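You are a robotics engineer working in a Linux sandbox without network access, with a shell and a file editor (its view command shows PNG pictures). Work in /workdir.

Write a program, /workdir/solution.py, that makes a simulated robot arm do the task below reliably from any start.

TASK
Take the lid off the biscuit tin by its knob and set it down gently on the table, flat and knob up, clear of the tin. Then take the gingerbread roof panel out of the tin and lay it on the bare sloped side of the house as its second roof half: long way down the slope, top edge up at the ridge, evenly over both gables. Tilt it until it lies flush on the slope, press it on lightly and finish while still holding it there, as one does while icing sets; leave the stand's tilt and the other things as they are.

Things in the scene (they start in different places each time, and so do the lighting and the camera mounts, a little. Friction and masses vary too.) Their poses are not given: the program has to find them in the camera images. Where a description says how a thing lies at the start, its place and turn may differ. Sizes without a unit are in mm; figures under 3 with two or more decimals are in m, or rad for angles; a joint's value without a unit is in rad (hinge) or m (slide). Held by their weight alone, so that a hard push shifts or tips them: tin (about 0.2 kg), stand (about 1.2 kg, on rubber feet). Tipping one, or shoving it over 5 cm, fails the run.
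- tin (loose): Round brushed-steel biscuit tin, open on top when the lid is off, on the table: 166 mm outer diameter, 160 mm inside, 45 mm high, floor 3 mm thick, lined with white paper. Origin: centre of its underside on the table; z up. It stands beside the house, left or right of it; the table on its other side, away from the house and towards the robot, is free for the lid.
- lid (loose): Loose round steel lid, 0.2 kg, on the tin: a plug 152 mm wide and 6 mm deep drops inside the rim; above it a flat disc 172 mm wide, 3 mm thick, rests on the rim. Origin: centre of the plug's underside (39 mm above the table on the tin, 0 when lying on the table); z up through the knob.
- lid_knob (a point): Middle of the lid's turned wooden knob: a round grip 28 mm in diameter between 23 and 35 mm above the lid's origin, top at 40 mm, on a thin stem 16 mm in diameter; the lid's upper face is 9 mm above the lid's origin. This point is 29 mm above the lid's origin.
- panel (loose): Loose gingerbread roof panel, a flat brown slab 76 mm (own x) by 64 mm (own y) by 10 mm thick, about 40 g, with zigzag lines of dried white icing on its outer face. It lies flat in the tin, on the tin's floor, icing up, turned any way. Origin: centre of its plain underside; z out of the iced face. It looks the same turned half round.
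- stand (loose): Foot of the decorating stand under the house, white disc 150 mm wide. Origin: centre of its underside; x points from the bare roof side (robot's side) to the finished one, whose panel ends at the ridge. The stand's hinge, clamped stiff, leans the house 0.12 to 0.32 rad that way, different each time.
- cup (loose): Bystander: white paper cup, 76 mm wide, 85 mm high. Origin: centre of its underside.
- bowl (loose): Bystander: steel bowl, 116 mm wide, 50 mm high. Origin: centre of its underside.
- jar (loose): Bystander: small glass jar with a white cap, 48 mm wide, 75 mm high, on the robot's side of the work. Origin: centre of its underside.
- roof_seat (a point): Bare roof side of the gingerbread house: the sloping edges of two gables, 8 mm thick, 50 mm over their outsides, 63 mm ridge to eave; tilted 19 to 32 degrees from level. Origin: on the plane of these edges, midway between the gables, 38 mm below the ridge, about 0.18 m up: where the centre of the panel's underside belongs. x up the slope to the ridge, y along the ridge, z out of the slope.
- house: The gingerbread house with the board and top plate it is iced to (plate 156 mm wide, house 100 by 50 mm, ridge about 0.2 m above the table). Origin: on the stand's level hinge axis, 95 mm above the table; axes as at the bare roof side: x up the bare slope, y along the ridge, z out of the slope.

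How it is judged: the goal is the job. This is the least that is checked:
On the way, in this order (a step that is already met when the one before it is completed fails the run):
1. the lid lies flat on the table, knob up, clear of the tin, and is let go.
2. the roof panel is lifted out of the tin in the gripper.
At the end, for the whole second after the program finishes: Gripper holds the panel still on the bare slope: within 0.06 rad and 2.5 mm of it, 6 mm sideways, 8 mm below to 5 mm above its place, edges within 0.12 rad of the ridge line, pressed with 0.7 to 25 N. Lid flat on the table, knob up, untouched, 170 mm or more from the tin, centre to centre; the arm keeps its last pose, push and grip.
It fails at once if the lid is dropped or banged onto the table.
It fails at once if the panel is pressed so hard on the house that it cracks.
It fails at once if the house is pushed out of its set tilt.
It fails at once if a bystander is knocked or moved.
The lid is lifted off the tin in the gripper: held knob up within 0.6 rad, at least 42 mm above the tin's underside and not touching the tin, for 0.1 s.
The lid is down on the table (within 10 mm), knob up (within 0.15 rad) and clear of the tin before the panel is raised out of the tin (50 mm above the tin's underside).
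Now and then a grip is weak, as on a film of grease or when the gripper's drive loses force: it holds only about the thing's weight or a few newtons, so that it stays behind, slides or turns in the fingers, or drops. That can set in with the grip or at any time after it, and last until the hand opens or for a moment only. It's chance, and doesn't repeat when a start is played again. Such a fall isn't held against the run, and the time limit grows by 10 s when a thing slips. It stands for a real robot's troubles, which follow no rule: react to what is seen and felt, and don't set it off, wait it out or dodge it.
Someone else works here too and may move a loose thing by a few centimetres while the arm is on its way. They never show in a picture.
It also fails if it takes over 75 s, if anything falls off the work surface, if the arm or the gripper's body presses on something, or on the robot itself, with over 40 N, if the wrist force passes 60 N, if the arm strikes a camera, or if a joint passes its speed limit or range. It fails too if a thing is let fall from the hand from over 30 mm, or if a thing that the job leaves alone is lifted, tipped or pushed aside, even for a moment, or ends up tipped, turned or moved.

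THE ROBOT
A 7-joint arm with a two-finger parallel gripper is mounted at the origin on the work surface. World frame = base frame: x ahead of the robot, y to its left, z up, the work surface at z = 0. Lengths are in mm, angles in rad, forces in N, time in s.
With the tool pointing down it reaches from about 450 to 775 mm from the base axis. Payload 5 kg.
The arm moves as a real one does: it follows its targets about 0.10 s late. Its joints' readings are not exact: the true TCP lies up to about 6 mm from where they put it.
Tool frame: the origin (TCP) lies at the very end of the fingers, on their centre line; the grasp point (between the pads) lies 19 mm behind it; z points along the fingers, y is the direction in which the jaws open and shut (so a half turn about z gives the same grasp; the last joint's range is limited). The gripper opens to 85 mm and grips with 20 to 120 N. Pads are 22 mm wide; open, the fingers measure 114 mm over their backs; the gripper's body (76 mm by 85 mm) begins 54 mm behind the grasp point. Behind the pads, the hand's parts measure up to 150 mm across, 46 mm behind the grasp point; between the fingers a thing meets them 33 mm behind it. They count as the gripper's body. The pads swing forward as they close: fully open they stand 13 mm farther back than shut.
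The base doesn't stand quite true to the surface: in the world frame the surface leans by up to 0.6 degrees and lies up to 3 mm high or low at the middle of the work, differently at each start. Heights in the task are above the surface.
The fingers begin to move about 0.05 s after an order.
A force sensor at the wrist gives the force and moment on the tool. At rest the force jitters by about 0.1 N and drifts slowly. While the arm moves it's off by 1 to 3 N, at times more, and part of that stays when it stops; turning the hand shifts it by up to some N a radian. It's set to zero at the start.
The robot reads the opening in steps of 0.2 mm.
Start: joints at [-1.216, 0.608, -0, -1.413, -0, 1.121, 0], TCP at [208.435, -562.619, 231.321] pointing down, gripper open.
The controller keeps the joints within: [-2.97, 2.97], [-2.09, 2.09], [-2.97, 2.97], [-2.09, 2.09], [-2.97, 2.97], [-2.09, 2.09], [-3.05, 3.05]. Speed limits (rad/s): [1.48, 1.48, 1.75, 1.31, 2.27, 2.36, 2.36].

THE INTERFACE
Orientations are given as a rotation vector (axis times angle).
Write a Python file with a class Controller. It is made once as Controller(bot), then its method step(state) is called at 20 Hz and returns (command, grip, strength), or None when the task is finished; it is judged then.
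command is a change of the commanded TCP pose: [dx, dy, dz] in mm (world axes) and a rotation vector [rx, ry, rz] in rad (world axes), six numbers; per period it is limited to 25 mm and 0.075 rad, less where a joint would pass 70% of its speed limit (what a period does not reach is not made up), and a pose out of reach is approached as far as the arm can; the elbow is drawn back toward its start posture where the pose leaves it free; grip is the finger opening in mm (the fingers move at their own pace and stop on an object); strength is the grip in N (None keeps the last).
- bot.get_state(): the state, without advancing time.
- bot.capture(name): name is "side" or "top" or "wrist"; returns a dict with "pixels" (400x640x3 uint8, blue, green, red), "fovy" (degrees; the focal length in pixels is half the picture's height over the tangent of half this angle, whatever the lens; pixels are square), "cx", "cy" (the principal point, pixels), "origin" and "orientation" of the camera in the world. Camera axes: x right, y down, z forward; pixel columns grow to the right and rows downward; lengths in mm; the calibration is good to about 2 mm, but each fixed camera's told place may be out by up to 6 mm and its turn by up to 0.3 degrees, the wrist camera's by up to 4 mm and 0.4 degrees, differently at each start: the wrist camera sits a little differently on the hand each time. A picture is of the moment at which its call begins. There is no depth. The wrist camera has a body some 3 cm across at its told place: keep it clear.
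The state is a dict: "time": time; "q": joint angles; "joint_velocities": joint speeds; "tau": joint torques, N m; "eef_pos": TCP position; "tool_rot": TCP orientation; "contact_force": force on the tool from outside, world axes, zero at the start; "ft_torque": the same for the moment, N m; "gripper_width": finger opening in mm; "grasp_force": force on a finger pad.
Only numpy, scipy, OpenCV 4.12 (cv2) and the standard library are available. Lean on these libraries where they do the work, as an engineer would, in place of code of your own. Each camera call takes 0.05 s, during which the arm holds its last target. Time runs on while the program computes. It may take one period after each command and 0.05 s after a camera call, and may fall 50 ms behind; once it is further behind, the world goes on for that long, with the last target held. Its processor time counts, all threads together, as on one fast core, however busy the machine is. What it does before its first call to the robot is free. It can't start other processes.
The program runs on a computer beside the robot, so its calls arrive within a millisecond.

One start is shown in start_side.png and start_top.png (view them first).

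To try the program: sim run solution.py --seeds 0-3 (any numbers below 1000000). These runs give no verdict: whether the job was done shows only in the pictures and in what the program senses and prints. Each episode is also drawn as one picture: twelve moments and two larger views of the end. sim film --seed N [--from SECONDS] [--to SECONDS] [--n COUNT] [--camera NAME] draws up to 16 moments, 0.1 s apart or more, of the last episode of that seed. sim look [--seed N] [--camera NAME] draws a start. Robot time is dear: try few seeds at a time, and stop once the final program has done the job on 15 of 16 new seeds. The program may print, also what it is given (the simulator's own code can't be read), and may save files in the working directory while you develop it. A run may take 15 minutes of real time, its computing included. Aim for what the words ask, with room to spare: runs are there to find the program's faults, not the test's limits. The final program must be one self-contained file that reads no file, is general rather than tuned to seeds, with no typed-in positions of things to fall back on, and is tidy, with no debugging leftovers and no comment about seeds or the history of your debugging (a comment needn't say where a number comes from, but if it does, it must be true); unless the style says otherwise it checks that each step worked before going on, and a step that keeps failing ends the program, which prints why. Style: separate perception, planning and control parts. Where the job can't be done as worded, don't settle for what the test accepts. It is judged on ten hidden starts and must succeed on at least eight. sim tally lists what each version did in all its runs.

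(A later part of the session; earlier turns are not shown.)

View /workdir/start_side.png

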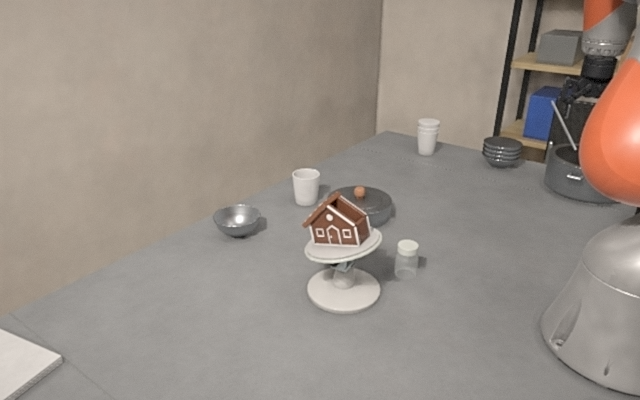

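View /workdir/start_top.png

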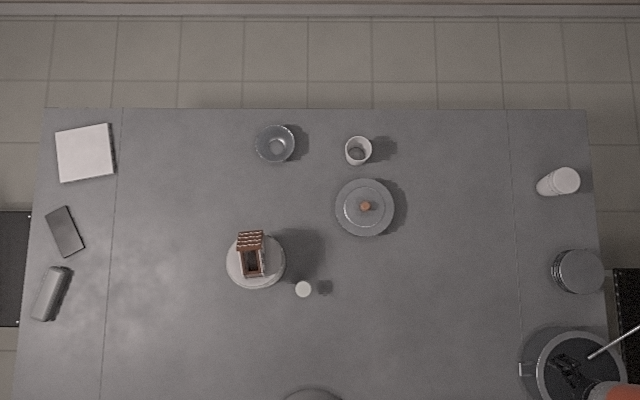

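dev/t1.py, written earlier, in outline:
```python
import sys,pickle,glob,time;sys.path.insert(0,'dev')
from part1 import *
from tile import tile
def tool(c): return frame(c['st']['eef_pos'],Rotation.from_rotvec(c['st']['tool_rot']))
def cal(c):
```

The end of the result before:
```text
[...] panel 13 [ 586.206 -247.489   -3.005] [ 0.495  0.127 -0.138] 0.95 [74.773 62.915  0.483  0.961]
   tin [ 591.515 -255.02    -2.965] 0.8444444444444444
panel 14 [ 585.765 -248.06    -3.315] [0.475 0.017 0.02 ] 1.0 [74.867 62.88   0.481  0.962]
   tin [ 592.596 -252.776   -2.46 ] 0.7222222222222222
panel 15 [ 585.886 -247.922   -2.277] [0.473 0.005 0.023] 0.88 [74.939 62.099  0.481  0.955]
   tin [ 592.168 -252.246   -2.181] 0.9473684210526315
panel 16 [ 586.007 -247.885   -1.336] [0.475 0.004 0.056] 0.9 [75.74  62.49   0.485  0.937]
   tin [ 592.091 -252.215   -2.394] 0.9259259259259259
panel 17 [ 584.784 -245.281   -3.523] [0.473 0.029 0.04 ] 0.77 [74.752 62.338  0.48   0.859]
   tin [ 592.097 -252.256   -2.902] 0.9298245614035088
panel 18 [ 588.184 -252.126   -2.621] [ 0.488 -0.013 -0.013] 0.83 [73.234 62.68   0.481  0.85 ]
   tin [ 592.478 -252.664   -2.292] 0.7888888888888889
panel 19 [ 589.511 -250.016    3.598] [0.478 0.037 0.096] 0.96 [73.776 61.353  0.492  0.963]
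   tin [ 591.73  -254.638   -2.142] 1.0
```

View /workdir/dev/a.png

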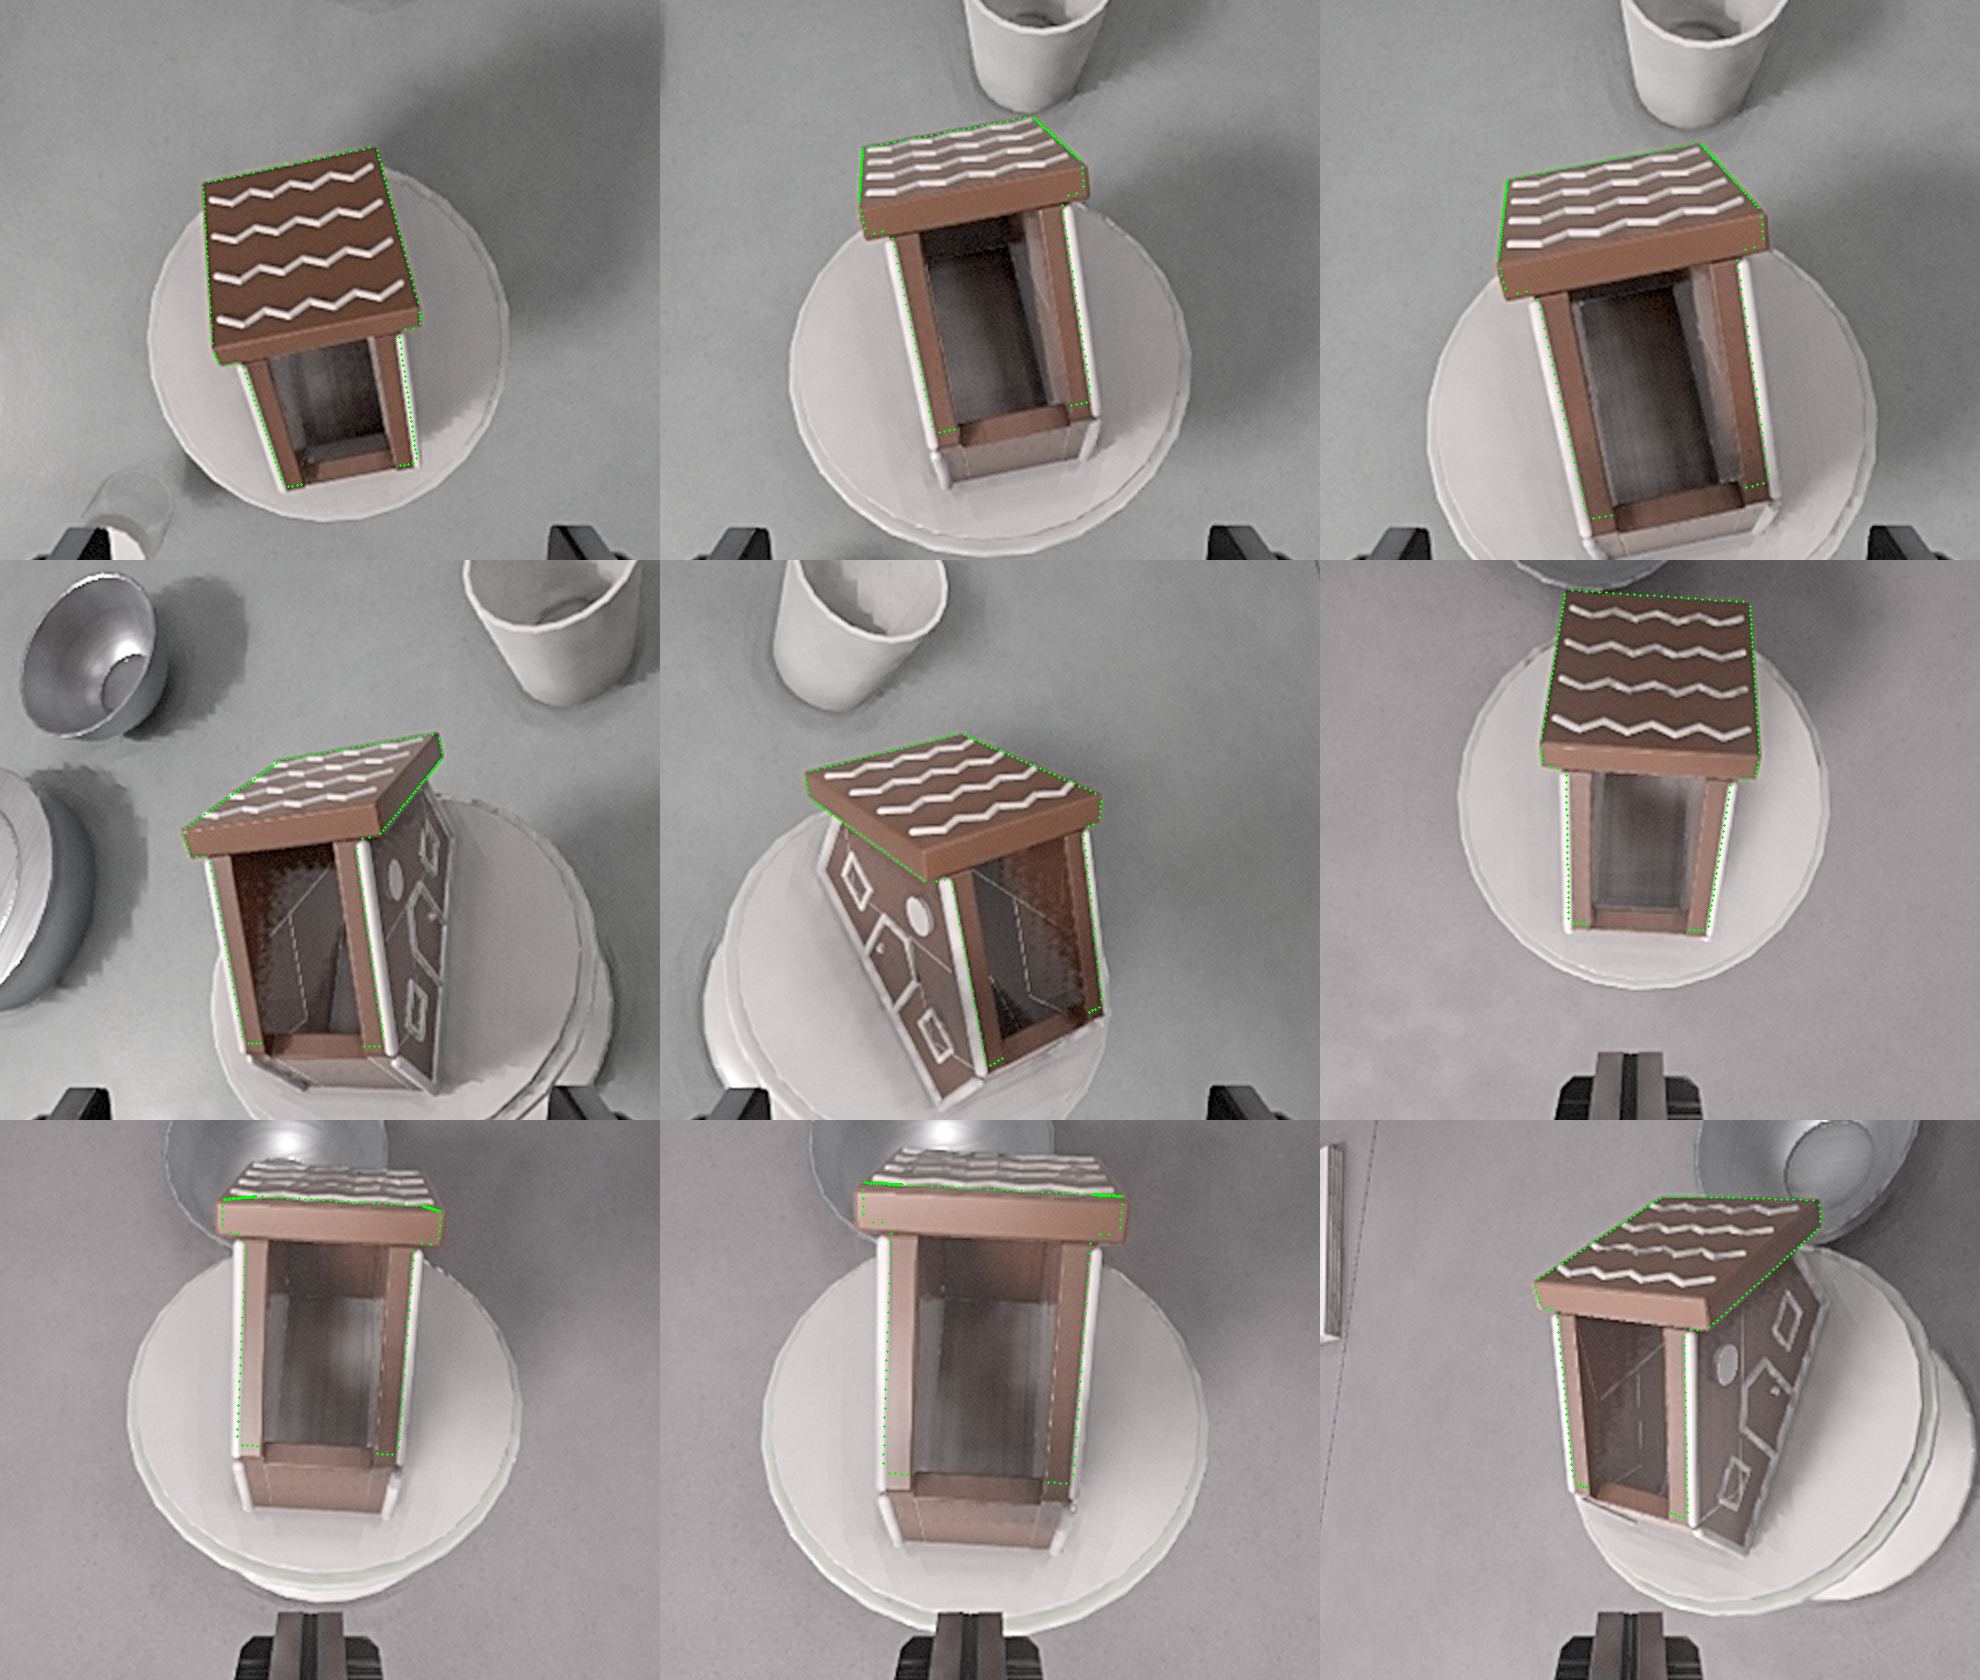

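```bash
cd /workdir; cat > dev/t2.py <<'E'
import sys;sys.path.insert(0,'dev')
from t1 import *
names='T T0 s0 L W go gz gi pitch'.split()
sh0=np.array([10,1,0,76,64,24.3,0,17,ROOF_PITCH]);shs=np.array([3,3,3,3,.01,2,2,2,.05])
def segs(sh):
    T,T0,s0,L,W,go,gz,gi,p=sh
    d=np.array([np.cos(2*p),0,-np.sin(2*p)]);n=np.array([np.sin(2*p),0,np.cos(2*p)]);r=38*X;e=(38-63.45)*X
    P=lambda a,y,t:r+d*(s0+a*L)+y*W/2*Y+n*t
    S=[(P(1,-1,T),P(1,1,T),'far',None),(P(0,-1,T),P(0,1,T),'crease',None),(P(0,-.5,T0),P(0,.5,T0),'bot',None)]
    for y in(1,-1):
        S+=[(P(0,y,T),P(1,y,T),'side',(y,False)),(P(0,y,T0),P(1,y,T0),'sideb',(y,True)),(P(0,y,T0),P(0,y,T),'end',(y,False)),(P(0,y,T0),P(0,.87*y,T0),'bot2',None),
            (e+y*go*Y+gz*Z,r+y*go*Y+gz*Z-4*X,'go',None),(e+y*gi*Y+12*X,r+y*gi*Y,'gi',None),(e+y*gi*Y,e+y*go*Y,'eave',None)]
    return S
def pts(sh):
    o=[]
    for (a,b,nm,vis),(a0,b0,_,_) in zip(segs(sh),segs(sh0)):
        k=max(3,int(norm(b0-a0)/3));o.append(np.linspace(a,b,k+2)[1:-1])
    return o
sets=[(E[0],range(4,11),[586,-110.5,179,.196,-.44,.01]),(E[1],range(20,25),[681,180.8,175,-.06,-.46,0])]
x=np.r_[sh0,np.concatenate([np.r_[g,cal(L[1])[0]-[.5,0,3],0,0,0] for L,_,g in sets]),np.zeros(36)];x0=x.copy()
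V=[(k,View(L[i]),tool(L[i])) for k,(L,idx,_) in enumerate(sets) for i in idx]
B=[(v.origin.copy(),v.axes.copy()) for _,v,_ in V]
def proj(x,j,P):
    k,v,T=V[j];q=x[9+12*k:21+12*k];v.origin=B[j][0]+T.rotation.apply(q[6:9])+x[33+3*j:36+3*j];v.axes=B[j][1]@cv2.Rodrigues(q[9:])[0]
    return v.project(Rotation.from_euler('ZYX',q[3:6]).apply(P)+q[:3])
sig=np.r_[shs,np.tile([99,99,99,1,1,1,4,4,4,.004,.004,.004],2),np.full(36,.3)]
for reach in (6,4,3,2.5,2,2):
    obs=[];PP=pts(x[:9]);P=np.concatenate(PP);S=segs(x[:9]);D=np.concatenate([np.tile((s[1]-s[0])/norm(s[1]-s[0]),(len(p),1)) for s,p in zip(S,PP)]);nm=np.concatenate([[s[2]]*len(p) for s,p in zip(S,PP)])
    for j,(k,v,T) in enumerate(V):
        u=proj(x,j,P);a=proj(x,j,P+D)-u;n=a[:,::-1]*[1,-1]/norm(a,axis=1,keepdims=True)
        q=x[9+12*k:];ey=Rotation.from_euler('ZYX',q[3:6]).inv().apply(v.origin-q[:3])[1]
        vis=np.concatenate([[s[3] is None or (ey*s[3][0]>32)==s[3][1]]*len(p) for s,p in zip(S,PP)])
        o,f=edge_offsets(v,u,n,np.isin(nm,['go']),reach);obs.append((u+o[:,None]*n,n,f&vis))
    def raw(x):
        P=np.concatenate(pts(x[:9]));return [np.sum((proj(x,j,P)-t)*n,1)*f for j,(t,n,f) in enumerate(obs)]
    r=least_squares(lambda x:np.r_[np.concatenate(raw(x)),(x-x0)/sig],x,loss='soft_l1',f_scale=.4,x_scale=np.minimum(sig,1),max_nfev=15);x=r.x
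print(dict(zip(names,x[:9].round(3).tolist())));print(x[9:21],x0[15:18]);print(x[21:33],x0[27:30]);print(x[33:])
for j,e in enumerate(raw(x)): print(j,' '.join('%s %.2f'%(k,np.median(abs(e[nm==k]))) for k in sorted(set(nm))))
ims=[]
for j in (0,2,4,7,9,10):
    im=cv2.resize(V[j][1].pixels.astype(np.uint8),None,fx=3,fy=3,interpolation=cv2.INTER_CUBIC)
    for u in proj(x,j,np.concatenate(pts(x[:9])))[obs[j][2]]: cv2.circle(im,tuple(np.rint(u*3+1).astype(int)),1,(0,255,0),-1)
    ims.append(im[200*(j<7):200*(j<7)+660,640:1280])
cv2.imwrite('dev/a.png',tile(ims,3))
E
python3 dev/t2.py
```

View /workdir/dev/a.png

```text
{'T': 12.295, 'T0': 2.154, 's0': 0.028, 'L': 77.804, 'W': 64.0, 'go': 24.329, 'gz': 0.327, 'gi': 17.459, 'pitch': 0.681}
[ 584.007 -111.709  185.062    0.17    -0.433   -0.002    1.563   -0.826   -3.788    0.004    0.006    0.025] [ 1.695 -0.946  0.27 ]
[684.835 180.288 183.59   -0.06   -0.456  -0.003   6.134   2.393  -5.13    0.009   0.004   0.004] [ 1.102  2.671 -0.148]
[-0.207 -0.159 -0.566  0.369  0.327  0.015  0.465  0.034 -0.061 -0.039 -0.252  0.024 -0.181 -0.185 -0.042  1.041  0.89   1.064 -0.253  0.043  0.06  -0.926  0.087 -0.161 -0.055  0.005 -0.018  0.214
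  0.026 -0.065  0.402 -0.556  0.162 -0.056  0.017  0.096]
0 bot 0.33 bot2 0.28 crease 0.15 eave 0.28 end 0.51 far 0.16 gi 0.44 go 0.00 side 0.23 sideb 0.00
1 bot 0.18 bot2 0.36 crease 1.98 eave 0.26 end 0.46 far 0.89 gi 1.03 go 0.08 side 0.44 sideb 0.00
2 bot 0.49 bot2 0.39 crease 2.26 eave 0.41 end 0.78 far 0.34 gi 0.78 go 0.11 side 0.47 sideb 0.00
3 bot 0.22 bot2 0.20 crease 1.84 eave 0.55 end 0.10 far 1.14 gi 0.17 go 0.00 side 0.01 sideb 0.03
4 bot 0.19 bot2 0.52 crease 0.15 eave 0.47 end 0.04 far 0.13 gi 0.37 go 0.00 side 0.02 sideb 0.03
5 bot 0.23 bot2 0.67 crease 0.14 eave 0.25 end 0.04 far 0.69 gi 0.20 go 0.00 side 0.07 sideb 0.03
6 bot 0.23 bot2 0.14 crease 0.24 eave 0.12 end 0.22 far 0.37 gi 0.21 go 0.00 side 0.39 sideb 0.00
7 bot 0.45 bot2 0.34 crease 0.60 eave 0.64 end 0.20 far 0.65 gi 0.20 go 0.00 side 0.20 sideb 0.00
8 bot 0.20 bot2 0.60 crease 1.07 eave 0.84 end 0.02 far 0.83 gi 0.49 go 0.20 side 0.98 sideb 0.00
9 bot 0.20 bot2 0.79 crease 1.24 eave 0.81 end 0.22 far 0.66 gi 0.69 go 0.29 side 0.79 sideb 0.00
10 bot 0.17 bot2 0.37 crease 0.39 eave 0.30 end 0.11 far 0.58 gi 0.37 go 0.00 side 0.01 sideb 0.09
11 bot 0.10 bot2 0.38 crease 1.13 eave 0.21 end 0.17 far 0.42 gi 0.24 go 0.00 side 0.01 sideb 0.00
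```

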